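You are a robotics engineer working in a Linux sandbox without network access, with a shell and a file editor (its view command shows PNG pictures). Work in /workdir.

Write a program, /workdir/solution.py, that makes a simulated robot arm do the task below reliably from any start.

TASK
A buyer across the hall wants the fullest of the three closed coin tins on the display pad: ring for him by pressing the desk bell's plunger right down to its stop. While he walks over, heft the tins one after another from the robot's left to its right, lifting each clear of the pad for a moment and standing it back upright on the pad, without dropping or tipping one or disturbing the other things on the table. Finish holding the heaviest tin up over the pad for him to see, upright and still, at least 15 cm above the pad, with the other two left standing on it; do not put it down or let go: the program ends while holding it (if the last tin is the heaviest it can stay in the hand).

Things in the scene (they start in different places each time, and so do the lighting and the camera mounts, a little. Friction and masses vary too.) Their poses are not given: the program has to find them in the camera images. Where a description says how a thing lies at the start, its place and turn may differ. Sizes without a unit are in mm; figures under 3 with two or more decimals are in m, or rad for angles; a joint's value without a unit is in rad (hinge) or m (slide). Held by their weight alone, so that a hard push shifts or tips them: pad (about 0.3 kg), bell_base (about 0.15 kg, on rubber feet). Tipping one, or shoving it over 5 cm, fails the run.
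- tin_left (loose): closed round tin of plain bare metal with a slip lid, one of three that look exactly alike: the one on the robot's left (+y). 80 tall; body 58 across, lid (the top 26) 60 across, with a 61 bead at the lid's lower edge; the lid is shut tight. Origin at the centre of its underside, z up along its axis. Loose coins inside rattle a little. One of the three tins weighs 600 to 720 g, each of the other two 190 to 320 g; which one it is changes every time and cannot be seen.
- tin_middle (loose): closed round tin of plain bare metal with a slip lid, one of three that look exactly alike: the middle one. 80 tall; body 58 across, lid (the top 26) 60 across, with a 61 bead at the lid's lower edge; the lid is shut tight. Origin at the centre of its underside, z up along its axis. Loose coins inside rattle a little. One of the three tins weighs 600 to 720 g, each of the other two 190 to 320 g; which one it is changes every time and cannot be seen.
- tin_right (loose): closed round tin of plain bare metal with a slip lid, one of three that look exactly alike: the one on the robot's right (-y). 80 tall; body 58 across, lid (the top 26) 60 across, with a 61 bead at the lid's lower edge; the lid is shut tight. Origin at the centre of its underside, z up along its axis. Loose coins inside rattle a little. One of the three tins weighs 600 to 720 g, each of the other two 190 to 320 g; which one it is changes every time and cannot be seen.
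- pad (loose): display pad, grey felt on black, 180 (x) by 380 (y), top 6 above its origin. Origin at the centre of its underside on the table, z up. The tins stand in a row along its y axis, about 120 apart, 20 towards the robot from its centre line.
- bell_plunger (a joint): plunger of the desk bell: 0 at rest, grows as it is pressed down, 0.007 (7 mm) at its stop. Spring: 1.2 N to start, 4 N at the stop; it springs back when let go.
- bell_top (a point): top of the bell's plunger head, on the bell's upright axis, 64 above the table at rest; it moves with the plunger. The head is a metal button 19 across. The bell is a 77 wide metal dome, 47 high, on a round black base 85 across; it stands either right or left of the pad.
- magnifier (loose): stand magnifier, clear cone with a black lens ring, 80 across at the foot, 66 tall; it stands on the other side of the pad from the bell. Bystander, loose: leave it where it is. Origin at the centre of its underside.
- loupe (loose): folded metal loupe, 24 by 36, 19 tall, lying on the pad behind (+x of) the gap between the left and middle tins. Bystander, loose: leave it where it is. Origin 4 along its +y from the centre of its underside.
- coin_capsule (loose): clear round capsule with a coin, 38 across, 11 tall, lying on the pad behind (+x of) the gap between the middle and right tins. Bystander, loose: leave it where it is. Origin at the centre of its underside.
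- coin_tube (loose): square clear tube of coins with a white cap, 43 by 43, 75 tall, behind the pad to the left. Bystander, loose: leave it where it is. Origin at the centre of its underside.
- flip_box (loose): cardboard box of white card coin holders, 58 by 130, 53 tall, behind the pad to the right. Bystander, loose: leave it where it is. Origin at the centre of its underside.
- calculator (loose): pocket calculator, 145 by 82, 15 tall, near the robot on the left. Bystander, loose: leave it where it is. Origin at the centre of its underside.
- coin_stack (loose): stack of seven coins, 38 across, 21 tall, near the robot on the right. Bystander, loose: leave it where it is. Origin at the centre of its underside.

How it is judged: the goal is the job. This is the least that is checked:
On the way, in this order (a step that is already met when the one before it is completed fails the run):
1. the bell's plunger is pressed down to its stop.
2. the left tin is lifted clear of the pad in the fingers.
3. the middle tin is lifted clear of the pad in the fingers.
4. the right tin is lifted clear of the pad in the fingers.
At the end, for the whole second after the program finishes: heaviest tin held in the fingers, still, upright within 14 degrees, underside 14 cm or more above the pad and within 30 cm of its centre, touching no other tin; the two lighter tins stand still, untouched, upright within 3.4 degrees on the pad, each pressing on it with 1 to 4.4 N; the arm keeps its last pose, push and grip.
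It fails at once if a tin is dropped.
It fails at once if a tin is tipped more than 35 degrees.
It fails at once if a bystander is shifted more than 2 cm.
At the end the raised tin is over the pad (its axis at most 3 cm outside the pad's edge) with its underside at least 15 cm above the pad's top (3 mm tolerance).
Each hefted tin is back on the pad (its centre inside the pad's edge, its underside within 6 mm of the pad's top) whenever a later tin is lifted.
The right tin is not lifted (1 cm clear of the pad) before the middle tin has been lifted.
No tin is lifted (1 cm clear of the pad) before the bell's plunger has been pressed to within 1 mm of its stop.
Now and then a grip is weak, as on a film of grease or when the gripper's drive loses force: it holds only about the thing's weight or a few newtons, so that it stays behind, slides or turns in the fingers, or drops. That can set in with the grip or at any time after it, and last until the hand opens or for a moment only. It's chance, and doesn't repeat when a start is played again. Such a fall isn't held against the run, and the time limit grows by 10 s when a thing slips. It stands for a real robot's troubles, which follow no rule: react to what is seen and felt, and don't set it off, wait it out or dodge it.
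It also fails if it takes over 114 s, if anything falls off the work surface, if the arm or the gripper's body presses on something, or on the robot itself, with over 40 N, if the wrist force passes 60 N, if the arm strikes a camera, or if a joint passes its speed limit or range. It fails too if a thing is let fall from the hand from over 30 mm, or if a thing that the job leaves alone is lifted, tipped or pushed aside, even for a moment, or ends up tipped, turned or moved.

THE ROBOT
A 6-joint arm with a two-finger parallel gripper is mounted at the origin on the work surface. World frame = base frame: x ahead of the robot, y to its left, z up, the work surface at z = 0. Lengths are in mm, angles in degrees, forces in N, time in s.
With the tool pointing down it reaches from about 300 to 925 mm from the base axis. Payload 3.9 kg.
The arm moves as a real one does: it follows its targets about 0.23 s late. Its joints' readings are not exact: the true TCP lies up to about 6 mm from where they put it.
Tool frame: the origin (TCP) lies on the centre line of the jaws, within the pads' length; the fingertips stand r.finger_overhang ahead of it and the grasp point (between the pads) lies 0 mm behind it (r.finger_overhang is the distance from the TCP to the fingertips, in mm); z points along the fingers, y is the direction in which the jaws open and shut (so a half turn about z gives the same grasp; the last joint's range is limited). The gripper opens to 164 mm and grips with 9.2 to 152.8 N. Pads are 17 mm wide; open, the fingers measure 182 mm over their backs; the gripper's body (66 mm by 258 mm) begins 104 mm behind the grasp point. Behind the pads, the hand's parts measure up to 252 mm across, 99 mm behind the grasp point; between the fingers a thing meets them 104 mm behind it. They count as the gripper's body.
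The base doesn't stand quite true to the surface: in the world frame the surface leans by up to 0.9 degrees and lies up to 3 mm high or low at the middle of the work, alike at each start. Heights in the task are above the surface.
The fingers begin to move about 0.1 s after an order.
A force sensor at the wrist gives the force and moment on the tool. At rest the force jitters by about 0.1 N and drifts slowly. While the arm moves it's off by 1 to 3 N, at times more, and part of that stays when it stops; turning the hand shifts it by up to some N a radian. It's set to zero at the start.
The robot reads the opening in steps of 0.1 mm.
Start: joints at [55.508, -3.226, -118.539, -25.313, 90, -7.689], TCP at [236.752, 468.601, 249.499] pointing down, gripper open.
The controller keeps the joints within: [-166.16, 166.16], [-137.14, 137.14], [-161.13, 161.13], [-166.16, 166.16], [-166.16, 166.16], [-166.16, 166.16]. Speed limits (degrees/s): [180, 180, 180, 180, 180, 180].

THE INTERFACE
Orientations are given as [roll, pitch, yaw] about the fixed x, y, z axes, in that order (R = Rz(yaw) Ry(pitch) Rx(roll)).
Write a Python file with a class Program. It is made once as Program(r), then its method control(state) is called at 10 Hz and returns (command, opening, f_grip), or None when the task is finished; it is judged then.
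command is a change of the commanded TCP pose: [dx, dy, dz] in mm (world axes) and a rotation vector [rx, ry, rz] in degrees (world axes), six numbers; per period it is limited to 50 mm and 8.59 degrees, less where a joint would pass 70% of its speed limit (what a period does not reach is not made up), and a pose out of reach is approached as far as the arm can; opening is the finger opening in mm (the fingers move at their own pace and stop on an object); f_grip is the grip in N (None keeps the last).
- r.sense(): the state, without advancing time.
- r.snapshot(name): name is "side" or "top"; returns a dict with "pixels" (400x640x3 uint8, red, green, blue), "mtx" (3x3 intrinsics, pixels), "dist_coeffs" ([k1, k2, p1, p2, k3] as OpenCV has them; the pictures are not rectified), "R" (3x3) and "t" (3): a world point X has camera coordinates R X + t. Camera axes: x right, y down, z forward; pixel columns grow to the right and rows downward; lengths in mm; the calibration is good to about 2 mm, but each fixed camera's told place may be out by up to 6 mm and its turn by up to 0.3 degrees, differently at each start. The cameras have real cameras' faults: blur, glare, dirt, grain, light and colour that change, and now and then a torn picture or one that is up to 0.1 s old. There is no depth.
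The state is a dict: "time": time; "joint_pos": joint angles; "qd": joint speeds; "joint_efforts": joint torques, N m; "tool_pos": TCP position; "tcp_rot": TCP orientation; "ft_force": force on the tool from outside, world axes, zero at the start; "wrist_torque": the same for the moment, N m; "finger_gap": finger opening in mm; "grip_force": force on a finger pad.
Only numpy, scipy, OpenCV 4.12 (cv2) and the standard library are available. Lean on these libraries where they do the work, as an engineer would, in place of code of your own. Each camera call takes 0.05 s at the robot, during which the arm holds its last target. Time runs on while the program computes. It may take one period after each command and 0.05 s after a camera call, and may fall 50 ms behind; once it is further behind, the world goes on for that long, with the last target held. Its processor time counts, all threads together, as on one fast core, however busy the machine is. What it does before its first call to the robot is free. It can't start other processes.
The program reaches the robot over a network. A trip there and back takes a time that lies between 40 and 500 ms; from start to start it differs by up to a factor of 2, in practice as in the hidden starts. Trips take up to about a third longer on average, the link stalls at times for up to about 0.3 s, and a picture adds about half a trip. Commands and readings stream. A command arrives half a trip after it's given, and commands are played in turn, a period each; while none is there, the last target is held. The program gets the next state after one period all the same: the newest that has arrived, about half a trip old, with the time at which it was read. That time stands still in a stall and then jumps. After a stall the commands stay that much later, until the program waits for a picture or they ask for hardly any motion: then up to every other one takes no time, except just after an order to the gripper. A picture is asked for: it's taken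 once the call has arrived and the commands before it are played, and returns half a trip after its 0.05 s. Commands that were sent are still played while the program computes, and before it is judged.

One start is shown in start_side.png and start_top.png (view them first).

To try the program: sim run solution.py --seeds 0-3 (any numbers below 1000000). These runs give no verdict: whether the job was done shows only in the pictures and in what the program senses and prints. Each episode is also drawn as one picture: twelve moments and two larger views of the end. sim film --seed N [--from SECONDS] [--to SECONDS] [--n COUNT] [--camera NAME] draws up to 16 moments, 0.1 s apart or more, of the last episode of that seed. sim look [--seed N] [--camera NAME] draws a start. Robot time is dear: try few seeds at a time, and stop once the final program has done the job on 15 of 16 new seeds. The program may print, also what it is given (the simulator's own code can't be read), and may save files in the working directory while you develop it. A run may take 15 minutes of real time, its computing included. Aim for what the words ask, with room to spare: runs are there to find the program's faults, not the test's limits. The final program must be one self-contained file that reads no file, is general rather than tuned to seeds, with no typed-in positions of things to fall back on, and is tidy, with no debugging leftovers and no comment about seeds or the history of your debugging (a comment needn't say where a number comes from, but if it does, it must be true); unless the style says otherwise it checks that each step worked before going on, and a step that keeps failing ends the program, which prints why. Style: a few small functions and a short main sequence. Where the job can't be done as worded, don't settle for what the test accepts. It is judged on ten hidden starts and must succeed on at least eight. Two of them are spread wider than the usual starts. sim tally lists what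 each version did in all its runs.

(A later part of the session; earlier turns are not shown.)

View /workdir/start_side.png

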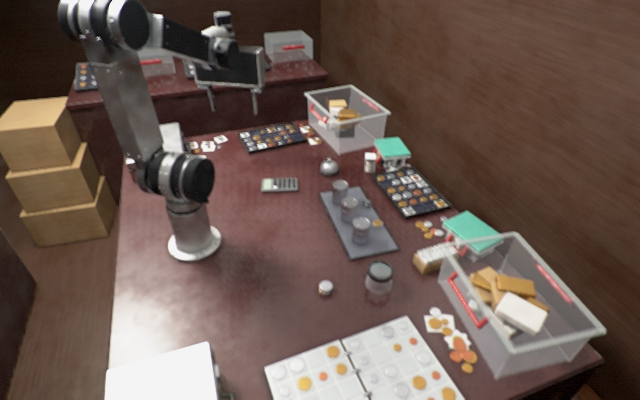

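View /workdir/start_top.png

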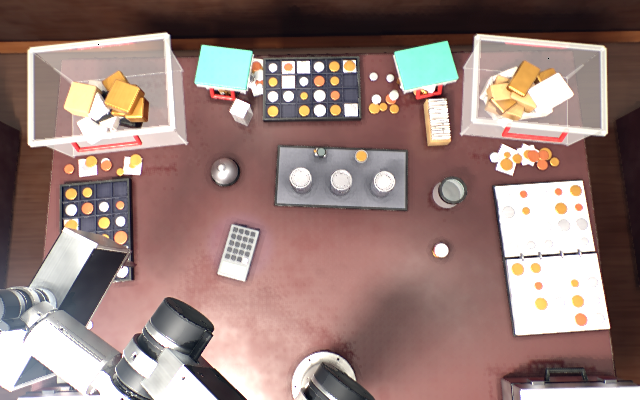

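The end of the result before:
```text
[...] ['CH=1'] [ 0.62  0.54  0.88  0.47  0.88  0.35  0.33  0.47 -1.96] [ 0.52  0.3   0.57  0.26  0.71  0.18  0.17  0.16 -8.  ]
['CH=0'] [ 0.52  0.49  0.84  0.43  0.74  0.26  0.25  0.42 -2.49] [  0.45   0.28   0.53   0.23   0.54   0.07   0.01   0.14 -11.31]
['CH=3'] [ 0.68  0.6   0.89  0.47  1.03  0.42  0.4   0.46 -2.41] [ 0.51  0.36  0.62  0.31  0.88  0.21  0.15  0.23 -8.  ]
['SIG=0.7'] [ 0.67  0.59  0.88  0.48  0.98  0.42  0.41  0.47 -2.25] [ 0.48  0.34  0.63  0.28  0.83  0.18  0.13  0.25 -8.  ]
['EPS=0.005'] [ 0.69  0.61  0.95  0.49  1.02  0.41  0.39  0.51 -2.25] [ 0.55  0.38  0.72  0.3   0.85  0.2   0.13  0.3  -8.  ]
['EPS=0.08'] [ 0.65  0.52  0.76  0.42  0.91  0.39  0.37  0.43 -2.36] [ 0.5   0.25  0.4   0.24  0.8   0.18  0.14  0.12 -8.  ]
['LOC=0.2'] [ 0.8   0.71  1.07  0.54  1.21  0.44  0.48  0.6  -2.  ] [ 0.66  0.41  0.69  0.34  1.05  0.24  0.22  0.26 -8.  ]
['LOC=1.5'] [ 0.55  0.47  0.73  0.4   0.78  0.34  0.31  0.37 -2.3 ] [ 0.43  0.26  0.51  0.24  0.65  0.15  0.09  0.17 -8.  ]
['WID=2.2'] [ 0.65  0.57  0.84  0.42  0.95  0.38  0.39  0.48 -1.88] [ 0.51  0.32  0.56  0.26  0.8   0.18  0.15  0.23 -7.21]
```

```bash
cd /workdir; cat > solution.py <<'E'
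"""Ring the desk bell, heft three tins from left to right, hold up the heaviest.

Things are found by matching their outlines in both cameras; heights and weights
are felt with the wrist sensor. Units: mm, degrees, N, s.
"""
import cv2
import numpy as np
from scipy.spatial.transform import Rotation

PAD_HALF, PAD_TOP, PAD_BORDER = np.array([90.0, 190.0]), 6.0, 6.5
TIN_PLACES = {"left": (-20, 120), "middle": (-20, 0), "right": (-20, -120)}  # pad frame
TIN_WIDTH, BELL_TOP, BELL_STROKE = 58.0, 64.0, 7.0

# A shape is a list of (weight, outline); an outline is the hull of (radius, height) rings.
TIN = [(0.67, [(30, 86)]), (0.33, [(30, 86), (29, 6)])]
BELL = [(0.8, [(42.5, 0), (42.5, 5), (38.5, 14), (35, 25), (28, 36), (17, 44)]),
        (0.2, [(9.5, 63)])]
MAGNIFIER = [(0.4, [(34, 62)]), (0.4, [(27, 66)]), (0.2, [(40, 0), (34, 62)])]

CELL = 2.0  # the table in front of the robot is searched on a grid this fine
GRID = np.mgrid[220:820:CELL, -640:640:CELL].transpose(1, 2, 0)
REACHABLE = np.linalg.norm(GRID, axis=-1) > 300

PERIOD = 0.1
TRAVEL_Z = 150.0
GRASP_Z = PAD_TOP + 36  # on the body, under the slip lid
HEFT, SHOW = 26.0, 195.0
OPEN, GRIP = 110.0, 50.0
BELL_YAW, TIN_YAW = 0.0, 90.0  # the wide hand lies along y at the bell, along x at the tins
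TRIES = 4


class Failure(Exception):
    """A step that cannot be completed."""


# ---------------------------------------------------------------- seeing

def photograph(r, name, frames=3):
    """An averaged, undistorted picture as log brightness and redness, with its calibration."""
    shots = [r.snapshot(name) for _ in range(frames)]
    view = dict(shots[0])
    log = np.log(np.mean([s["pixels"] for s in shots], axis=0, dtype="f4") + 40)
    mixed = cv2.transform(log, np.array([[1 / 3, 1 / 3, 1 / 3], [2, -1.4, -0.6]]))
    view["pixels"] = cv2.undistort(mixed, view["mtx"], view["dist_coeffs"])
    return view


def edges(view, z):
    """Contrast-normalised edge directions (cos and sin of twice the angle) on the plane z."""
    x0, y0 = GRID[0, 0]
    to_world = np.array([[0, CELL, x0], [CELL, 0, y0], [0, 0, z], [0, 0, 1]])
    to_image = view["mtx"] @ np.c_[view["R"], view["t"]] @ to_world
    flat = cv2.warpPerspective(view["pixels"], to_image, GRID.shape[1::-1],
                               flags=cv2.INTER_LINEAR | cv2.WARP_INVERSE_MAP)
    flat = cv2.GaussianBlur(flat, (0, 0), 1.1)
    gx, gy = cv2.Sobel(flat, -1, 0, 1), cv2.Sobel(flat, -1, 1, 0)
    xx, yy, xy = (p[..., 0] + p[..., 1] for p in (gx * gx, gy * gy, gx * gy))
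    norm = xx + yy + 0.3 * cv2.blur(xx + yy, (21, 21)) + 0.005
    return (xx - yy) / norm, 2 * xy / norm


def match(field, distance, normal):
    """How well the edges follow a curve, given by distance and normal angle, at each cell."""
    band = np.exp(-0.5 * (distance / 1.6) ** 2)
    return sum(cv2.filter2D(f, -1, band * wave(2 * normal) / band.sum(),
                            borderType=cv2.BORDER_CONSTANT)
               for f, wave in zip(field, (np.cos, np.sin)))


def pad_score(field, yaw):
    """Match of the two edges of the pad's black border."""
    x, y = np.mgrid[-170:171:CELL, -220:221:CELL]
    u = abs(x * np.cos(yaw) + y * np.sin(yaw)) - PAD_HALF[0]
    v = abs(y * np.cos(yaw) - x * np.sin(yaw)) - PAD_HALF[1]
    distance = abs(np.maximum(u, v) + PAD_BORDER / 2) - PAD_BORDER / 2
    return match(field, distance, yaw + np.pi / 2 * (v > u))


def outline_score(view, rings, near):
    """Match of a round thing's silhouette, in the perspective it has at `near`."""
    eye = -view["R"].T @ view["t"]
    radius, height = np.array(rings, float).T
    scale = (eye[2] - height.mean()) / (eye[2] - height)
    angles = np.linspace(0, 2 * np.pi, 48, endpoint=False)
    normals = np.c_[np.cos(angles), np.sin(angles)]
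    extent = (np.outer(normals @ (near - eye[:2]), scale - 1) + radius * scale).max(axis=1)
    beyond = np.mgrid[-90:91:CELL, -90:91:CELL].transpose(1, 2, 0) @ normals.T - extent
    return match(edges(view, height.mean()), beyond.max(axis=-1), angles[beyond.argmax(axis=-1)])


def peak(score, region):
    """The best (score, place) in a region."""
    cell = np.unravel_index(np.where(region, score, -np.inf).argmax(), score.shape)
    return float(score[cell]), GRID[cell]


def around(place, radius):
    return np.linalg.norm(GRID - place, axis=-1) < radius


def find(views, shape, region):
    """The best (score, place) of a shape in a region, over both views."""
    near = GRID[region].mean(axis=0)
    score = sum(w * outline_score(v, rings, near) for v in views for w, rings in shape)
    return peak(score / len(views), region)


def find_pad(views):
    """The pad's centre and axes. Shifts the views' calibrations to agree on that centre."""
    fields = [edges(v, PAD_TOP) for v in views]

    def fit(degrees):
        scores = [pad_score(f, np.radians(degrees)) for f in fields]
        slack = np.ones((11, 11), "u1")
        total, place = peak(sum(cv2.dilate(s, slack) for s in scores), REACHABLE)
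        return total / len(views), degrees, place, scores

    rough = max(map(fit, range(-27, 28, 3)), key=lambda f: f[0])[1]
    score, degrees, place, scores = max(map(fit, rough + np.arange(-2, 3)), key=lambda f: f[0])
    if score < 0.35:
        raise Failure("the pad is not to be seen")
    top, side = (peak(s, around(place, 30))[1] for s in scores)
    centre = 0.6 * top + 0.4 * side
    for view, seen in zip(views, (top, side)):
        view["t"] = view["t"] + view["R"] @ np.r_[seen - centre, 0]
    return centre, Rotation.from_euler("z", degrees, degrees=True).as_matrix()[:2, :2]


def find_tin(views, near, radius):
    score, place = find(views, TIN, around(near, radius))
    if score < 0.28:
        raise Failure(f"no upright tin is to be seen near {near.round()}")
    return place


def find_bell(views, centre, axes):
    """The bell is on one side of the pad and the magnifier on the other: try both ways."""
    along = (GRID - centre) @ axes[:, 1]
    sides = [REACHABLE & (s * along > PAD_HALF[1] + 30) & (abs(GRID[..., 1]) < 560)
             for s in (1, -1)]
    bells = [find(views, BELL, side) for side in sides]
    magnifiers = [find(views, MAGNIFIER, side) for side in reversed(sides)]
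    (_, rough), _ = max(zip(bells, magnifiers), key=lambda pair: pair[0][0] + pair[1][0])
    score, place = find(views, BELL, around(rough, 15))
    if score < 0.3:
        raise Failure("the bell is not to be seen")
    return place


def survey(r):
    """Places of the bell and of the three tins."""
    views = [photograph(r, name) for name in ("top", "side")]
    centre, axes = find_pad(views)
    tins = {name: find_tin(views, centre + axes @ place, 45) for name, place in TIN_PLACES.items()}
    return find_bell(views, centre, axes), tins


# ---------------------------------------------------------------- moving

class Arm:
    """Motions of the downward hand, as generators that yield one command per period."""

    def __init__(self, state):
        self.state = state
        self.target = np.r_[state["tool_pos"], state["tcp_rot"][2]]  # x, y, z, yaw
        self.opening, self.grip = state["finger_gap"], GRIP

    def step(self, target):
        change, self.target = target - self.target, target
        yield [*change[:3], 0, 0, change[3]], self.opening, self.grip

    def wait(self, n):
        for _ in range(n):
            yield from self.step(self.target)

    def move(self, x, y, z, yaw, speed=300):
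        a, b = self.target, np.array([x, y, z, yaw])
        n = int(np.ceil(max(np.linalg.norm((b - a)[:3]) / speed, abs(b - a)[3] / 50, 0.3) / PERIOD * 1.5))
        for u in (1 - np.cos(np.linspace(0, np.pi, n + 1)[1:])) / 2:
            p = a + u * (b - a)
            p[:2] *= ((1 - u) * np.hypot(*a[:2]) + u * np.hypot(*b[:2])) / np.hypot(*p[:2])
            yield from self.step(p)


def job(r, arm):
    bell, tins = survey(r)
    print(bell, tins, r.sense()["time"])
    arm.opening = 0
    yield from arm.move(*bell, TRAVEL_Z, BELL_YAW)
    yield from arm.move(*bell, BELL_TOP + 11 + 15, BELL_YAW, 100)
    yield from arm.wait(12)
    f0 = arm.state["ft_force"][2]
    while arm.state["ft_force"][2] - f0 < 6 and arm.target[2] > 55:
        yield from arm.step(arm.target - [0, 0, 0.5 if arm.state["ft_force"][2] - f0 < 1 else 0.2, 0])
    yield from arm.wait(10)
    yield from arm.move(*bell, TRAVEL_Z, BELL_YAW, 100)
    arm.opening = OPEN
    for name, p in tins.items():
        yield from arm.move(*p, TRAVEL_Z, TIN_YAW)
        yield from arm.move(*p, GRASP_Z, TIN_YAW, 120)
        yield from arm.wait(15)
        arm.opening = 0
        yield from arm.wait(20)
        yield from arm.move(*p, GRASP_Z + HEFT, TIN_YAW, 40)
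        yield from arm.wait(15)
        yield from arm.move(*p, GRASP_Z, TIN_YAW, 25)
        yield from arm.wait(10)
        arm.opening = OPEN
        yield from arm.wait(15)
        yield from arm.move(*p, TRAVEL_Z, TIN_YAW, 150)


class Program:
    def __init__(self, r):
        self.arm = Arm(r.sense())
        self.commands = job(r, self.arm)

    def control(self, state):
        self.arm.state = state
        try:
            return next(self.commands, None)
        except Failure as why:
            print("Stopped:", why)
            return None
E
cat > wrap.txt <<'E'

import pickle, time
_P = Program
class _R:
    def __init__(s, r): s.r=r; s.shots=[]; s.finger_overhang=r.finger_overhang
    def sense(s): return s.r.sense()
    def snapshot(s, n):
        x=s.r.snapshot(n); s.shots.append((n,x)); return x
class Program:
    def __init__(s, r):
        s.r=_R(r); s.p=_P(s.r); s.log=[]; s.id='%d'%(time.time_ns()//1000%10**10); print('log',s.id)
    def dump(s, shots):
        pickle.dump(s.log,open('/workdir/L/%s.log'%s.id,'wb'))
        if shots: pickle.dump(s.r.shots,open('/workdir/L/%s.img'%s.id,'wb'))
    def control(s, st):
        c=s.p.control(st)
        s.log.append((st,s.p.arm.target.copy(),c))
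        if c is None or len(s.log)%20==1: s.dump(c is None or len(s.log)==1)
        return c
E
mkdir -p L; cat > show.py <<'E'
import pickle,sys,numpy as np
np.set_printoptions(precision=2,suppress=True,linewidth=200,floatmode='fixed',sign=' ')
L=pickle.load(open('L/%s.log'%sys.argv[1],'rb'));a,b=map(float,sys.argv[2:4]);k=int(sys.argv[4]) if len(sys.argv)>4 else 1
for s,t,c in L[::k]:
    if a<=s['time']<=b: print('%.2f cz %.1f z %.2f'%(s['time'],t[2],s['tool_pos'][2]),'F',s['ft_force'],'T',(s['wrist_torque']*1000).round().astype(int),'gap %.1f g %.1f'%(s['finger_gap'],s['grip_force']),c and int(c[1]))
E
cat solution.py wrap.txt > dev.py; sim run dev.py --seeds 0-1
```

```text
seed 0: ran (61.06 s, 1.57 s of it while the program computed)
  peaks (forces smoothed over 0.04 s; joint_speed as a share of its limit): {'wrist_N': 14.64, 'joint_speed': 0.27}
  printed:
    log 4270075463
    [ 464. -316.] {'left': array([480., 206.]), 'middle': array([450.,  88.]), 'right': array([430., -48.])} 3.075
seed 1: ran (59.19 s, 1.66 s of it while the program computed)
  peaks (forces smoothed over 0.04 s; joint_speed as a share of its limit): {'wrist_N': 14.64, 'joint_speed': 0.34}
  printed:
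    log 4270075464
    [446. 256.] {'left': array([506., 110.]), 'middle': array([534., -16.]), 'right': array([ 548., -118.])} 3.1583
seed 0 drawn, picture: /workdir/pics/film_18_0.png
seed 1 drawn, picture: /workdir/pics/film_18_1.png
2 run
```

```bash
cd /workdir; python3 show.py 4270075463 8 32
```

```bash
cd /workdir; python3 show.py 4270075463 32 70 4;  python3 show.py 4270075464 8 70 4
```

View /workdir/pics/film_18_0.png

```text
8.09 cz 90.0 z 122.79 F [ 0.57 -0.11  0.43] T [-35 -57 -10] gap 0.5 g 0.0 0
8.17 cz 90.0 z 115.63 F [-0.03 -0.66  0.05] T [-45 -41  -2] gap 0.5 g 0.0 0
8.28 cz 90.0 z 105.26 F [ 1.02 -0.48 -0.60] T [-41 -44 -10] gap 0.5 g 0.0 0
8.38 cz 90.0 z 98.85 F [ 0.43 -1.32 -0.66] T [-50 -42  -5] gap 0.5 g 0.0 0
8.48 cz 90.0 z 94.02 F [ 0.66 -0.78 -0.23] T [-55 -63 -13] gap 0.5 g 0.0 0
8.58 cz 90.0 z 91.89 F [ 0.78 -0.42 -0.56] T [-42 -53  -8] gap 0.5 g 0.0 0
8.68 cz 90.0 z 91.09 F [ 0.73 -0.74 -0.34] T [-48 -48  -7] gap 0.5 g 0.0 0
8.78 cz 90.0 z 90.67 F [ 0.93 -0.49 -0.15] T [-48 -53  -2] gap 0.5 g 0.0 0
8.88 cz 90.0 z 90.50 F [ 0.67 -0.57 -0.24] T [-35 -41  -5] gap 0.5 g 0.0 0
8.99 cz 90.0 z 90.39 F [ 0.67 -0.61  0.04] T [-47 -51  -8] gap 0.5 g 0.0 0
9.05 cz 90.0 z 90.36 F [ 0.62 -0.72 -0.10] T [-54 -61 -13] gap 0.5 g 0.0 0
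9.18 cz 90.0 z 90.29 F [ 0.63 -0.65  0.01] T [-51 -42  -3] gap 0.5 g 0.0 0
9.28 cz 90.0 z 90.28 F [ 0.65 -0.62  0.01] T [-35 -49 -12] gap 0.5 g 0.0 0
9.38 cz 89.5 z 90.28 F [ 0.71 -0.53 -0.03] T [-59 -53  -4] gap 0.5 g 0.0 0
9.45 cz 89.0 z 90.29 F [ 0.67 -0.62 -0.05] T [-45 -25 -16] gap 0.5 g 0.0 0
9.59 cz 88.5 z 90.27 F [ 0.70 -0.64 -0.03] T [-56 -56 -19] gap 0.5 g 0.0 0
9.67 cz 88.0 z 90.25 F [ 0.57 -0.76  0.05] T [-41 -53 -16] gap 0.5 g 0.0 0
9.78 cz 87.5 z 90.03 F [ 0.61 -0.74  0.07] T [-43 -37  -3] gap 0.5 g 0.0 0
9.89 cz 87.0 z 89.61 F [ 0.48 -0.84  0.07] T [-39 -52  -3] gap 0.5 g 0.0 0
9.96 cz 86.5 z 89.29 F [ 0.56 -0.87  0.13] T [-54 -51  -4] gap 0.5 g 0.0 0
10.09 cz 86.0 z 88.63 F [ 0.68 -0.71  0.22] T [-42 -38  -6] gap 0.5 g 0.0 0
10.17 cz 85.5 z 88.30 F [ 0.57 -0.42  0.19] T [-40 -45 -11] gap 0.5 g 0.0 0
10.28 cz 85.0 z 87.69 F [ 0.73 -0.85  0.07] T [-44 -50  -3] gap 0.5 g 0.0 0
10.38 cz 84.5 z 87.26 F [ 0.75 -0.82  0.16] T [-50 -50 -10] gap 0.5 g 0.0 0
10.47 cz 84.0 z 86.76 F [ 0.90 -0.62  0.18] T [-45 -54 -19] gap 0.5 g 0.0 0
10.59 cz 83.5 z 86.19 F [ 0.81 -0.52  0.19] T [-36 -52 -13] gap 0.5 g 0.0 0
10.68 cz 83.0 z 85.71 F [ 0.97 -0.66  0.35] T [-41 -55  -4] gap 0.5 g 0.0 0
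10.77 cz 82.5 z 85.29 F [ 0.54 -0.65  0.33] T [-46 -49  -5] gap 0.5 g 0.0 0
10.89 cz 82.0 z 84.67 F [ 0.79 -0.64  0.37] T [-33 -48 -10] gap 0.5 g 0.0 0
10.98 cz 81.5 z 84.23 F [ 0.87 -0.59  0.05] T [-44 -60 -13] gap 0.5 g 0.0 0
11.06 cz 81.0 z 83.84 F [ 0.88 -0.58  0.06] T [-62 -65 -15] gap 0.5 g 0.0 0
11.18 cz 80.5 z 83.18 F [ 0.50 -0.55 -0.28] T [-44 -54  -3] gap 0.5 g 0.0 0
11.28 cz 80.0 z 82.73 F [ 0.38 -0.69 -0.18] T [-49 -38   7] gap 0.5 g 0.0 0
11.38 cz 79.5 z 82.22 F [ 0.32 -0.70 -0.18] T [-52 -44 -17] gap 0.5 g 0.0 0
11.49 cz 79.0 z 81.68 F [ 0.43 -0.53 -0.49] T [-40 -48   4] gap 0.5 g 0.0 0
11.59 cz 78.5 z 81.16 F [ 0.51 -0.41 -0.07] T [-47 -56  -3] gap 0.5 g 0.0 0
11.68 cz 78.0 z 80.78 F [ 0.51 -0.75 -0.02] T [-42 -37 -10] gap 0.5 g 0.0 0
11.76 cz 77.5 z 80.36 F [ 0.68 -0.68  0.03] T [-53 -51 -11] gap 0.5 g 0.0 0
11.89 cz 77.0 z 79.66 F [ 1.00 -0.81 -0.31] T [-44 -49 -10] gap 0.5 g 0.0 0
11.98 cz 76.5 z 79.24 F [ 1.04 -0.60 -0.14] T [-49 -60  -2] gap 0.5 g 0.0 0
12.07 cz 76.0 z 78.82 F [ 1.00 -0.70 -0.30] T [-45 -49 -16] gap 0.5 g 0.0 0
12.19 cz 75.5 z 78.20 F [ 0.91 -0.69 -0.29] T [-55 -63  -9] gap 0.5 g 0.0 0
12.28 cz 75.0 z 77.71 F [ 0.70 -0.42 -0.15] T [-38 -57  -6] gap 0.5 g 0.1 0
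12.38 cz 74.8 z 77.32 F [ 0.09  0.02  1.09] T [ 52  76  11] gap 0.5 g 0.6 0
12.47 cz 74.6 z 76.85 F [ 0.08  0.08  1.27] T [50 84 -9] gap 0.5 g 0.7 0
12.57 cz 74.4 z 76.34 F [ 0.30 -0.00  1.48] T [ 25  90 -10] gap 0.5 g 0.8 0
12.68 cz 74.2 z 75.86 F [ 0.19 -0.29  1.52] T [ 20 103  -6] gap 0.5 g 0.9 0
12.78 cz 74.0 z 75.45 F [ 0.16 -0.11  1.86] T [ 31 103  -6] gap 0.5 g 0.9 0
12.88 cz 73.8 z 75.17 F [ 0.22 -0.20  1.99] T [ -6 124  -1] gap 0.5 g 1.0 0
12.99 cz 73.6 z 74.91 F [ 0.32 -0.53  2.17] T [ -4 115  -6] gap 0.5 g 1.0 0
13.07 cz 73.4 z 74.77 F [ 0.47 -0.33  2.18] T [-16 119  -3] gap 0.5 g 1.1 0
13.17 cz 73.2 z 74.54 F [ 0.27 -0.38  2.39] T [-24 112 -11] gap 0.5 g 1.1 0
13.29 cz 73.0 z 74.27 F [ 0.20 -0.58  2.26] T [-33 117 -12] gap 0.5 g 1.1 0
13.38 cz 72.8 z 74.09 F [ 0.18 -0.56  2.33] T [-36 121  -1] gap 0.5 g 1.2 0
13.47 cz 72.6 z 73.91 F [-0.11 -0.60  2.52] T [-53 125  -2] gap 0.5 g 1.2 0
13.58 cz 72.4 z 73.73 F [ 0.00 -0.58  2.61] T [-56 129 -10] gap 0.5 g 1.3 0
13.68 cz 72.2 z 73.50 F [ 0.11 -0.67  2.67] T [-82 133   2] gap 0.5 g 1.3 0
13.79 cz 72.0 z 73.24 F [-0.02 -0.90  2.73] T [-69 118 -19] gap 0.5 g 1.3 0
13.88 cz 71.8 z 73.12 F [ 0.01 -0.78  2.73] T [-70 120  -7] gap 0.5 g 1.4 0
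13.97 cz 71.6 z 72.92 F [-0.20 -0.77  3.05] T [-91 132 -13] gap 0.5 g 1.4 0
14.09 cz 71.4 z 72.68 F [-0.18 -0.67  3.03] T [-90 133   4] gap 0.5 g 1.4 0
14.16 cz 71.2 z 72.53 F [-0.05 -0.62  3.07] T [-96 135  -1] gap 0.5 g 1.5 0
14.27 cz 71.0 z 72.33 F [-0.25 -0.90  3.19] T [-109  137    1] gap 0.5 g 1.5 0
14.38 cz 70.8 z 72.08 F [-0.13 -0.95  3.21] T [-110  138    2] gap 0.5 g 1.6 0
14.48 cz 70.6 z 71.90 F [-0.17 -0.88  3.39] T [-122  157   -3] gap 0.5 g 1.6 0
14.58 cz 70.4 z 71.67 F [-0.09 -0.92  3.23] T [-131  142  -11] gap 0.5 g 1.6 0
14.69 cz 70.2 z 71.49 F [-0.16 -1.00  3.37] T [-143  163   -8] gap 0.5 g 1.7 0
14.78 cz 70.0 z 71.34 F [-0.10 -1.02  3.55] T [-153  155   -3] gap 0.5 g 1.7 0
14.86 cz 69.8 z 71.15 F [-0.26 -1.11  3.46] T [-145  150  -12] gap 0.5 g 1.7 0
14.99 cz 69.6 z 70.88 F [-0.14 -1.08  3.61] T [-173  161   -8] gap 0.5 g 1.8 0
15.08 cz 69.4 z 70.70 F [-0.31 -0.98  3.77] T [-172  170   10] gap 0.5 g 1.8 0
15.17 cz 69.2 z 70.49 F [-0.45 -1.09  3.87] T [-173  181   10] gap 0.5 g 1.8 0
15.24 cz 69.0 z 70.36 F [-0.53 -0.92  4.85] T [-121  281  -14] gap 0.5 g 2.4 0
15.38 cz 69.0 z 70.27 F [-2.36  0.03  8.00] T [ 217  728    4] gap 0.5 g 4.0 0
15.48 cz 69.0 z 70.13 F [-3.66  1.07 10.39] T [  481  1075     9] gap 0.5 g 5.2 0
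15.59 cz 69.0 z 70.10 F [-3.16  1.46 11.52] T [ 653  943   30] gap 0.5 g 5.8 0
15.64 cz 69.0 z 70.06 F [-3.02  1.76 12.16] T [ 725  971   21] gap 0.5 g 6.2 0
15.78 cz 69.0 z 70.05 F [-3.18  2.37 13.08] T [  833  1006    22] gap 0.5 g 6.7 0
15.88 cz 69.0 z 70.01 F [-3.27  2.44 13.51] T [  878  1016    21] gap 0.5 g 6.9 0
15.97 cz 69.0 z 69.99 F [-3.34  2.63 13.55] T [  894  1024    22] gap 0.5 g 6.9 0
16.09 cz 69.0 z 70.03 F [-3.32  2.57 13.69] T [  896  1019    12] gap 0.5 g 7.0 0
16.18 cz 69.0 z 70.03 F [-3.39  2.58 13.64] T [  908  1028    27] gap 0.5 g 7.0 0
16.29 cz 69.0 z 70.03 F [-3.39  2.60 13.64] T [  904  1030    31] gap 0.5 g 7.0 0
16.38 cz 70.2 z 70.03 F [-3.42  2.61 13.74] T [  909  1028    16] gap 0.5 g 7.0 0
16.49 cz 73.6 z 70.05 F [-3.35  2.56 13.68] T [  908  1030    11] gap 0.5 g 7.0 0
16.56 cz 79.2 z 70.02 F [-3.39  2.57 13.67] T [  900  1034    11] gap 0.5 g 7.0 0
16.68 cz 86.5 z 70.03 F [-3.41  2.66 13.62] T [  912  1039    14] gap 0.5 g 7.0 0
16.79 cz 95.1 z 70.19 F [ 0.84 -0.99  8.05] T [-84 -88  -9] gap 0.5 g 4.2 0
16.88 cz 104.6 z 70.88 F [ 2.18 -1.67  2.96] T [-321 -418  -27] gap 0.5 g 1.7 0
16.98 cz 114.4 z 74.18 F [ 1.51 -1.49  1.61] T [-239 -368  -22] gap 0.5 g 1.1 0
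17.07 cz 123.9 z 79.10 F [ 0.80 -1.16 -0.28] T [-36 -54 -10] gap 0.5 g 0.0 0
17.18 cz 132.5 z 87.61 F [ 0.29 -0.18 -0.56] T [-43 -36 -13] gap 0.5 g 0.0 0
17.27 cz 139.8 z 95.70 F [ 1.17 -0.98 -0.18] T [-57 -61  -7] gap 0.5 g 0.0 0
17.38 cz 145.4 z 105.76 F [ 0.74 -1.15 -0.80] T [-67 -52  -8] gap 0.5 g 0.0 0
17.48 cz 148.8 z 115.12 F [ 1.16 -0.49 -0.93] T [-62 -45  -9] gap 0.5 g 0.0 0
17.57 cz 150.0 z 122.66 F [ 0.44  0.84 -1.30] T [-40 -55  -3] gap 0.5 g 0.0 0
17.68 cz 150.0 z 131.75 F [-0.06  0.12 -0.00] T [-40 -36  -9] gap 0.5 g 0.0 110
17.78 cz 150.0 z 139.29 F [ 0.36 -0.44  0.38] T [-29 -42  -6] gap 0.5 g 0.0 110
17.89 cz 150.0 z 144.70 F [ 1.11  0.20  0.09] T [-47 -51 -14] gap 0.5 g 0.0 110
17.99 cz 150.0 z 147.68 F [ 0.67 -0.32  0.32] T [-50 -63 -18] gap 2.2 g 0.0 110
18.06 cz 150.0 z 148.75 F [ 0.62 -0.93  0.29] T [-77 -25 -16] gap 9.7 g 0.0 110
18.18 cz 150.0 z 149.64 F [ 0.01 -1.59 -0.79] T [-98  -8 -13] gap 27.6 g 0.0 110
18.28 cz 150.0 z 150.31 F [ 0.95 -1.32 -0.26] T [-118  -14  -22] gap 42.4 g 0.0 110
18.35 cz 150.0 z 150.82 F [ 0.90 -1.53  0.87] T [-145  -23    3] gap 52.3 g 0.0 110
18.48 cz 150.0 z 150.63 F [ 0.44 -1.80 -0.83] T [-109  -21  -18] gap 72.2 g 0.0 110
18.58 cz 150.0 z 150.33 F [-0.15 -0.49  0.19] T [-103  -27  -16] gap 87.1 g 0.0 110
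18.66 cz 150.0 z 150.24 F [ 0.79 -1.10 -0.73] T [-104  -17   13] gap 98.3 g 0.0 110
18.77 cz 150.0 z 150.24 F [ 0.96 -1.16  1.23] T [-110  -41   -6] gap 108.8 g 0.0 110
18.89 cz 150.0 z 150.27 F [ 1.11 -0.66  0.07] T [-100  -53  -14] gap 109.9 g 0.0 110
18.98 cz 150.0 z 150.28 F [ 0.75 -1.33 -0.76] T [-93 -54  -8] gap 110.0 g 0.0 110
19.09 cz 150.0 z 150.29 F [-0.08 -1.63 -1.15] T [-79 -72  -5] gap 110.0 g 0.0 110
19.19 cz 150.0 z 150.30 F [-0.71 -0.25  0.86] T [-79 -63   3] gap 110.0 g 0.0 110
19.28 cz 150.0 z 150.27 F [-0.70 -0.32 -0.88] T [-49 -72  -5] gap 110.0 g 0.0 110
19.38 cz 150.0 z 150.27 F [ 0.51 -0.92 -1.19] T [-28 -80   6] gap 110.0 g 0.0 110
19.48 cz 150.0 z 150.31 F [-0.36 -0.60 -0.19] T [  2 -72  14] gap 110.0 g 0.0 110
19.59 cz 150.0 z 150.31 F [ 0.68  1.13 -0.84] T [ 20 -68   1] gap 110.0 g 0.0 110
19.68 cz 150.0 z 150.32 F [-0.10  1.39 -1.45] T [ 38 -69   6] gap 110.0 g 0.0 110
19.79 cz 150.0 z 150.32 F [-0.42  0.73 -0.73] T [ 48 -38   2] gap 110.0 g 0.0 110
19.89 cz 150.0 z 150.32 F [-1.32 -0.23 -0.48] T [ 67 -38   2] gap 110.0 g 0.0 110
19.99 cz 150.0 z 150.29 F [ 0.52  0.52  0.21] T [ 77 -22   3] gap 110.0 g 0.0 110
20.06 cz 150.0 z 150.29 F [-0.17  0.76 -1.69] T [ 99 -11  -3] gap 110.0 g 0.0 110
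20.18 cz 150.0 z 150.28 F [-0.66  0.32  0.30] T [ 83  12   6] gap 110.0 g 0.0 110
20.27 cz 150.0 z 150.30 F [ 0.05 -0.15 -0.28] T [ 86  17   8] gap 110.0 g 0.0 110
20.38 cz 148.6 z 150.28 F [-0.29  0.70 -0.05] T [67 21 -1] gap 110.0 g 0.0 110
20.48 cz 144.7 z 150.27 F [-1.16  0.59  0.19] T [77 29 -1] gap 110.0 g 0.0 110
20.59 cz 138.2 z 150.29 F [-0.13  0.81 -0.49] T [ 84  38   7] gap 110.0 g 0.0 110
20.68 cz 129.7 z 150.20 F [-0.30  0.67 -0.42] T [59 36 -1] gap 110.0 g 0.0 110
20.79 cz 119.4 z 149.88 F [-0.75  0.25  0.77] T [53 18 -7] gap 110.0 g 0.0 110
20.89 cz 108.0 z 147.45 F [-0.52 -0.19  0.42] T [ 0 21 -2] gap 110.0 g 0.0 110
20.98 cz 96.0 z 143.58 F [-0.08 -0.18  0.21] T [  0  22   5] gap 110.0 g 0.0 110
21.08 cz 84.0 z 136.32 F [-0.18 -0.40  0.57] T [-6  6  7] gap 110.0 g 0.0 110
21.18 cz 72.6 z 128.52 F [-0.45 -0.17  0.58] T [27 24 -7] gap 110.0 g 0.0 110
21.26 cz 62.3 z 120.26 F [ 0.38  0.08  0.58] T [ 14  16  13] gap 110.0 g 0.0 110
21.37 cz 53.8 z 108.51 F [-0.77  0.20  0.70] T [12  9 -2] gap 110.0 g 0.0 110
21.48 cz 47.3 z 95.02 F [-0.92  0.08 -0.12] T [ 2  1 -6] gap 110.0 g 0.0 110
21.57 cz 43.4 z 84.46 F [-0.90  1.03 -0.39] T [ -5   8 -13] gap 110.0 g 0.0 110
21.69 cz 42.0 z 71.76 F [-1.14  0.41  0.05] T [ 8 19 -7] gap 110.0 g 0.0 110
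21.76 cz 42.0 z 65.20 F [-0.18  1.05  0.18] T [18 -2 -1] gap 110.0 g 0.0 110
21.84 cz 42.0 z 58.01 F [ 0.20  0.51  0.10] T [13 13 -1] gap 110.0 g 0.0 110
21.98 cz 42.0 z 49.38 F [-1.07  0.26 -0.31] T [ 15   9   0] gap 110.0 g 0.0 110
22.08 cz 42.0 z 45.41 F [-0.37 -0.00 -0.09] T [ 10  12   2] gap 110.0 g 0.0 110
22.15 cz 42.0 z 44.04 F [-0.54  0.30 -0.55] T [ 20   3   7] gap 110.0 g 0.0 110
22.15 cz 42.0 z 44.04 F [-0.54  0.30 -0.55] T [ 20   3   7] gap 110.0 g 0.0 110
22.37 cz 42.0 z 42.64 F [-0.57  0.59 -0.04] T [ 14  14   3] gap 110.0 g 0.0 110
22.47 cz 42.0 z 42.49 F [-0.61  0.41 -0.11] T [11  9 -8] gap 110.0 g 0.0 110
22.58 cz 42.0 z 42.38 F [-0.52  0.36 -0.04] T [ 7 -5  9] gap 110.0 g 0.0 110
22.67 cz 42.0 z 42.32 F [-0.58  0.24 -0.02] T [ 2  2 -1] gap 110.0 g 0.0 110
22.78 cz 42.0 z 42.28 F [-0.49  0.29 -0.12] T [  5  11   3] gap 110.0 g 0.0 110
22.88 cz 42.0 z 42.28 F [-0.46  0.40 -0.10] T [14 -4  1] gap 110.0 g 0.0 110
22.97 cz 42.0 z 42.26 F [-0.56  0.26 -0.08] T [ 5  7 -7] gap 110.0 g 0.0 110
23.06 cz 42.0 z 42.26 F [-0.56  0.28  0.02] T [ 3  7 -4] gap 110.0 g 0.0 110
23.16 cz 42.0 z 42.28 F [-0.57  0.36  0.02] T [  6  19   6] gap 110.0 g 0.0 110
23.28 cz 42.0 z 42.27 F [-0.54  0.30 -0.02] T [15  0 -5] gap 110.0 g 0.0 0
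23.38 cz 42.0 z 42.27 F [-0.50  0.41 -0.11] T [ 13   2   3] gap 110.0 g 0.0 0
23.48 cz 42.0 z 42.27 F [-0.44  0.34 -0.05] T [17 -2 11] gap 110.0 g 0.0 0
23.57 cz 42.0 z 42.27 F [-0.55  0.35  0.03] T [ 21  10   1] gap 106.8 g 0.0 0
23.68 cz 42.0 z 42.26 F [-0.51  0.36  0.08] T [  9  21   1] gap 92.6 g 0.0 0
23.77 cz 42.0 z 42.26 F [-0.51  0.30 -0.03] T [  4  26   0] gap 80.4 g 0.0 0
23.88 cz 42.0 z 42.28 F [-0.53  0.32  0.27] T [ 14  19   1] gap 64.3 g 0.0 0
23.98 cz 42.0 z 42.31 F [-1.29  0.38  2.25] T [  13  323    6] gap 58.6 g 50.0 0
24.05 cz 42.0 z 42.29 F [-1.20  0.41  2.22] T [  19  323    0] gap 58.6 g 50.0 0
24.06 cz 42.0 z 42.31 F [-1.23  0.36  2.22] T [  24  318    3] gap 58.6 g 50.0 0
24.06 cz 42.0 z 42.31 F [-1.23  0.36  2.22] T [  24  318    3] gap 58.6 g 50.0 0
24.37 cz 42.0 z 42.32 F [-1.20  0.47  2.27] T [  22  324    4] gap 58.6 g 50.0 0
24.45 cz 42.0 z 42.27 F [-1.20  0.33  2.24] T [  19  315   13] gap 58.6 g 50.0 0
24.57 cz 42.0 z 42.28 F [-1.20  0.36  2.23] T [  20  332    8] gap 58.6 g 50.0 0
24.68 cz 42.0 z 42.29 F [-1.21  0.41  2.27] T [  30  326    0] gap 58.6 g 50.0 0
24.78 cz 42.0 z 42.30 F [-1.31  0.37  2.23] T [  28  328    5] gap 58.6 g 50.0 0
24.89 cz 42.0 z 42.28 F [-1.21  0.41  2.25] T [ 18 334  -1] gap 58.6 g 50.0 0
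24.99 cz 42.0 z 42.31 F [-1.34  0.31  2.29] T [  21  316   17] gap 58.6 g 50.0 0
25.09 cz 42.0 z 42.30 F [-1.26  0.40  2.18] T [ 18 309  -2] gap 58.6 g 50.0 0
25.19 cz 42.0 z 42.30 F [-1.24  0.41  2.26] T [ 17 322  -2] gap 58.6 g 50.0 0
25.28 cz 42.6 z 42.27 F [-1.24  0.28  2.33] T [  7 321 -18] gap 58.6 g 50.0 0
25.37 cz 44.5 z 42.31 F [-1.29  0.39  2.25] T [  19  324    4] gap 58.6 g 50.0 0
25.49 cz 47.4 z 42.30 F [-1.20  0.44  2.24] T [ 16 317  -7] gap 58.6 g 50.0 0
25.56 cz 51.0 z 42.26 F [-1.30  0.44  2.18] T [  17  306    1] gap 58.6 g 50.0 0
25.68 cz 55.0 z 42.30 F [-0.09  0.68 -0.72] T [ 56 -87  -2] gap 58.6 g 50.0 0
25.78 cz 59.0 z 42.66 F [-0.65  0.58 -2.18] T [  4  28 -17] gap 58.6 g 50.0 0
25.78 cz 62.6 z 42.66 F [-0.65  0.58 -2.18] T [  4  28 -17] gap 58.6 g 50.0 0
25.97 cz 65.5 z 46.90 F [-0.66  0.02 -1.70] T [-3  9  3] gap 58.6 g 50.0 0
26.07 cz 67.4 z 50.84 F [-0.60  0.04 -1.26] T [ 4  5  0] gap 58.6 g 50.0 0
26.19 cz 68.0 z 54.06 F [-1.06 -0.11 -2.62] T [-15  14   7] gap 58.6 g 50.0 0
26.27 cz 68.0 z 56.57 F [-1.03  0.15 -2.39] T [-11  31 -11] gap 58.6 g 50.0 0
26.37 cz 68.0 z 59.66 F [-0.62 -0.56 -2.07] T [-7 13  0] gap 58.6 g 50.0 0
26.49 cz 68.0 z 63.53 F [-0.57  0.15 -1.56] T [ -3  25 -11] gap 58.6 g 50.0 0
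26.57 cz 68.0 z 65.51 F [-0.65 -0.07 -1.86] T [  2  26  21] gap 58.6 g 50.0 0
26.68 cz 68.0 z 67.05 F [-0.90  0.26 -2.00] T [-9 13 -7] gap 58.6 g 50.0 0
26.77 cz 68.0 z 67.69 F [-0.79 -0.08 -2.28] T [-20  18   6] gap 58.6 g 50.0 0
26.87 cz 68.0 z 67.98 F [-0.87 -0.09 -2.24] T [-10   4  -1] gap 58.6 g 50.0 0
26.92 cz 68.0 z 68.09 F [-0.66 -0.06 -2.27] T [-23   6   3] gap 58.6 g 50.0 0
26.92 cz 68.0 z 68.09 F [-0.66 -0.06 -2.27] T [-23   6   3] gap 58.6 g 50.0 0
27.18 cz 68.0 z 68.23 F [-0.64 -0.07 -2.26] T [-7 12  1] gap 58.6 g 50.0 0
27.24 cz 68.0 z 68.24 F [-0.65  0.06 -2.24] T [-9 13  7] gap 58.6 g 50.0 0
27.38 cz 68.0 z 68.25 F [-0.60 -0.02 -2.27] T [-17  15   4] gap 58.6 g 50.0 0
27.48 cz 68.0 z 68.22 F [-0.63  0.00 -2.23] T [-3  3 -4] gap 58.6 g 50.0 0
27.58 cz 68.0 z 68.25 F [-0.55 -0.04 -2.23] T [-14   8   6] gap 58.6 g 50.0 0
27.69 cz 68.0 z 68.26 F [-0.51 -0.03 -2.33] T [-5  7 -3] gap 58.6 g 50.0 0
27.78 cz 67.8 z 68.26 F [-0.55  0.04 -2.27] T [-20   5  13] gap 58.6 g 50.0 0
27.87 cz 67.0 z 68.25 F [-0.62 -0.10 -2.27] T [-15  12   2] gap 58.6 g 50.0 0
27.98 cz 65.8 z 68.28 F [-0.67 -0.07 -2.27] T [ 2  5  1] gap 58.6 g 50.0 0
28.06 cz 64.2 z 68.27 F [-0.50 -0.04 -2.22] T [-21  26   6] gap 58.6 g 50.0 0
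28.18 cz 62.2 z 68.24 F [-0.59 -0.05 -2.26] T [-19  12   2] gap 58.6 g 50.0 0
28.29 cz 60.0 z 68.26 F [-0.74  0.06 -2.09] T [-3 26 -4] gap 58.6 g 50.0 0
28.39 cz 57.5 z 67.97 F [-0.43  0.02 -1.98] T [-12  18   3] gap 58.6 g 50.0 0
28.42 cz 55.0 z 67.73 F [-0.85  0.02 -1.75] T [-11  23   0] gap 58.6 g 50.0 0
28.42 cz 52.5 z 67.73 F [-0.85  0.02 -1.75] T [-11  23   0] gap 58.6 g 50.0 0
28.69 cz 50.0 z 63.08 F [-0.28  0.45 -2.12] T [ 10   7   2] gap 58.6 g 50.0 0
28.77 cz 47.8 z 61.67 F [-0.66  0.55 -2.15] T [ 7  7 -1] gap 58.6 g 50.0 0
28.88 cz 45.8 z 60.69 F [-0.99  0.25 -1.88] T [ 7 19 -6] gap 58.6 g 50.0 0
28.99 cz 44.2 z 58.87 F [-0.25  0.19 -1.64] T [10 13 -1] gap 58.6 g 50.0 0
29.04 cz 43.0 z 57.82 F [-0.51  0.26 -1.84] T [-7 15 -7] gap 58.6 g 50.0 0
29.18 cz 42.2 z 54.72 F [-0.40 -0.31 -2.02] T [  1  21   7] gap 58.6 g 50.0 0
29.28 cz 42.0 z 52.10 F [-1.00 -0.09 -2.20] T [-10  18  -6] gap 58.6 g 50.0 0
29.38 cz 42.0 z 49.80 F [-0.69 -0.01 -1.95] T [-9 23  6] gap 58.6 g 50.0 0
29.48 cz 42.0 z 47.86 F [-0.33  0.31 -2.31] T [-8  9  2] gap 58.6 g 50.0 0
29.58 cz 42.0 z 45.86 F [-1.11  0.49 -2.13] T [ 1 21 -3] gap 58.6 g 50.0 0
29.67 cz 42.0 z 44.64 F [-0.57  0.20 -2.61] T [-5 -1  1] gap 58.6 g 50.0 0
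29.77 cz 42.0 z 43.52 F [-0.55  0.49 -2.15] T [ 2  3  7] gap 58.6 g 50.0 0
29.88 cz 42.0 z 42.80 F [-0.47  0.44 -2.20] T [  4   1 -12] gap 58.6 g 50.0 0
29.98 cz 42.0 z 42.50 F [-0.43  0.55 -2.00] T [-1  8 -8] gap 58.6 g 50.0 0
30.08 cz 42.0 z 42.37 F [-0.51  0.33 -2.02] T [ 0  9  0] gap 58.6 g 50.0 0
30.14 cz 42.0 z 42.29 F [-0.57  0.38 -1.87] T [  7  10   4] gap 58.6 g 50.0 0
30.15 cz 42.0 z 42.33 F [-0.64  0.30 -1.89] T [  1  14 -13] gap 58.6 g 50.0 0
30.38 cz 42.0 z 42.32 F [-0.58  0.38 -1.39] T [-2 70  0] gap 58.6 g 50.0 110
30.44 cz 42.0 z 42.29 F [-0.68  0.31 -1.15] T [-12  76  -1] gap 58.6 g 50.0 110
30.57 cz 42.0 z 42.32 F [-0.73  0.23 -1.00] T [-22  95  -3] gap 58.6 g 50.0 110
30.69 cz 42.0 z 42.34 F [-0.73  0.22 -0.74] T [-20 111   2] gap 58.6 g 50.0 110
30.77 cz 42.0 z 42.37 F [-0.65  0.48  0.07] T [25 -1  0] gap 63.6 g 0.0 110
30.89 cz 42.0 z 42.35 F [-0.53  0.39  0.16] T [ 17   1   0] gap 80.8 g 0.0 110
30.99 cz 42.0 z 42.37 F [-0.48  0.37  0.19] T [17 13 -1] gap 95.5 g 0.0 110
31.07 cz 42.0 z 42.37 F [-0.47  0.39  0.21] T [ 10   7 -10] gap 105.8 g 0.0 110
31.18 cz 42.0 z 42.37 F [-0.52  0.38  0.18] T [11 -6 -1] gap 109.7 g 0.0 110
31.28 cz 42.0 z 42.37 F [-0.52  0.41  0.21] T [ 8 10 -1] gap 109.9 g 0.0 110
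31.39 cz 42.0 z 42.38 F [-0.53  0.37  0.22] T [ 17  19   6] gap 110.0 g 0.0 110
31.48 cz 42.0 z 42.35 F [-0.48  0.44  0.23] T [  9  23   0] gap 110.0 g 0.0 110
31.57 cz 42.0 z 42.39 F [-0.55  0.31  0.18] T [  8  17 -10] gap 110.0 g 0.0 110
31.68 cz 42.0 z 42.35 F [-0.54  0.40  0.19] T [ 26  20   3] gap 110.0 g 0.0 110
31.78 cz 42.0 z 42.36 F [-0.49  0.43  0.14] T [ 21  18   2] gap 110.0 g 0.0 110
31.82 cz 44.2 z 42.35 F [-0.43  0.42  0.24] T [13 -4  7] gap 110.0 g 0.0 110
31.82 cz 50.6 z 42.35 F [-0.43  0.42  0.24] T [13 -4  7] gap 110.0 g 0.0 110
```

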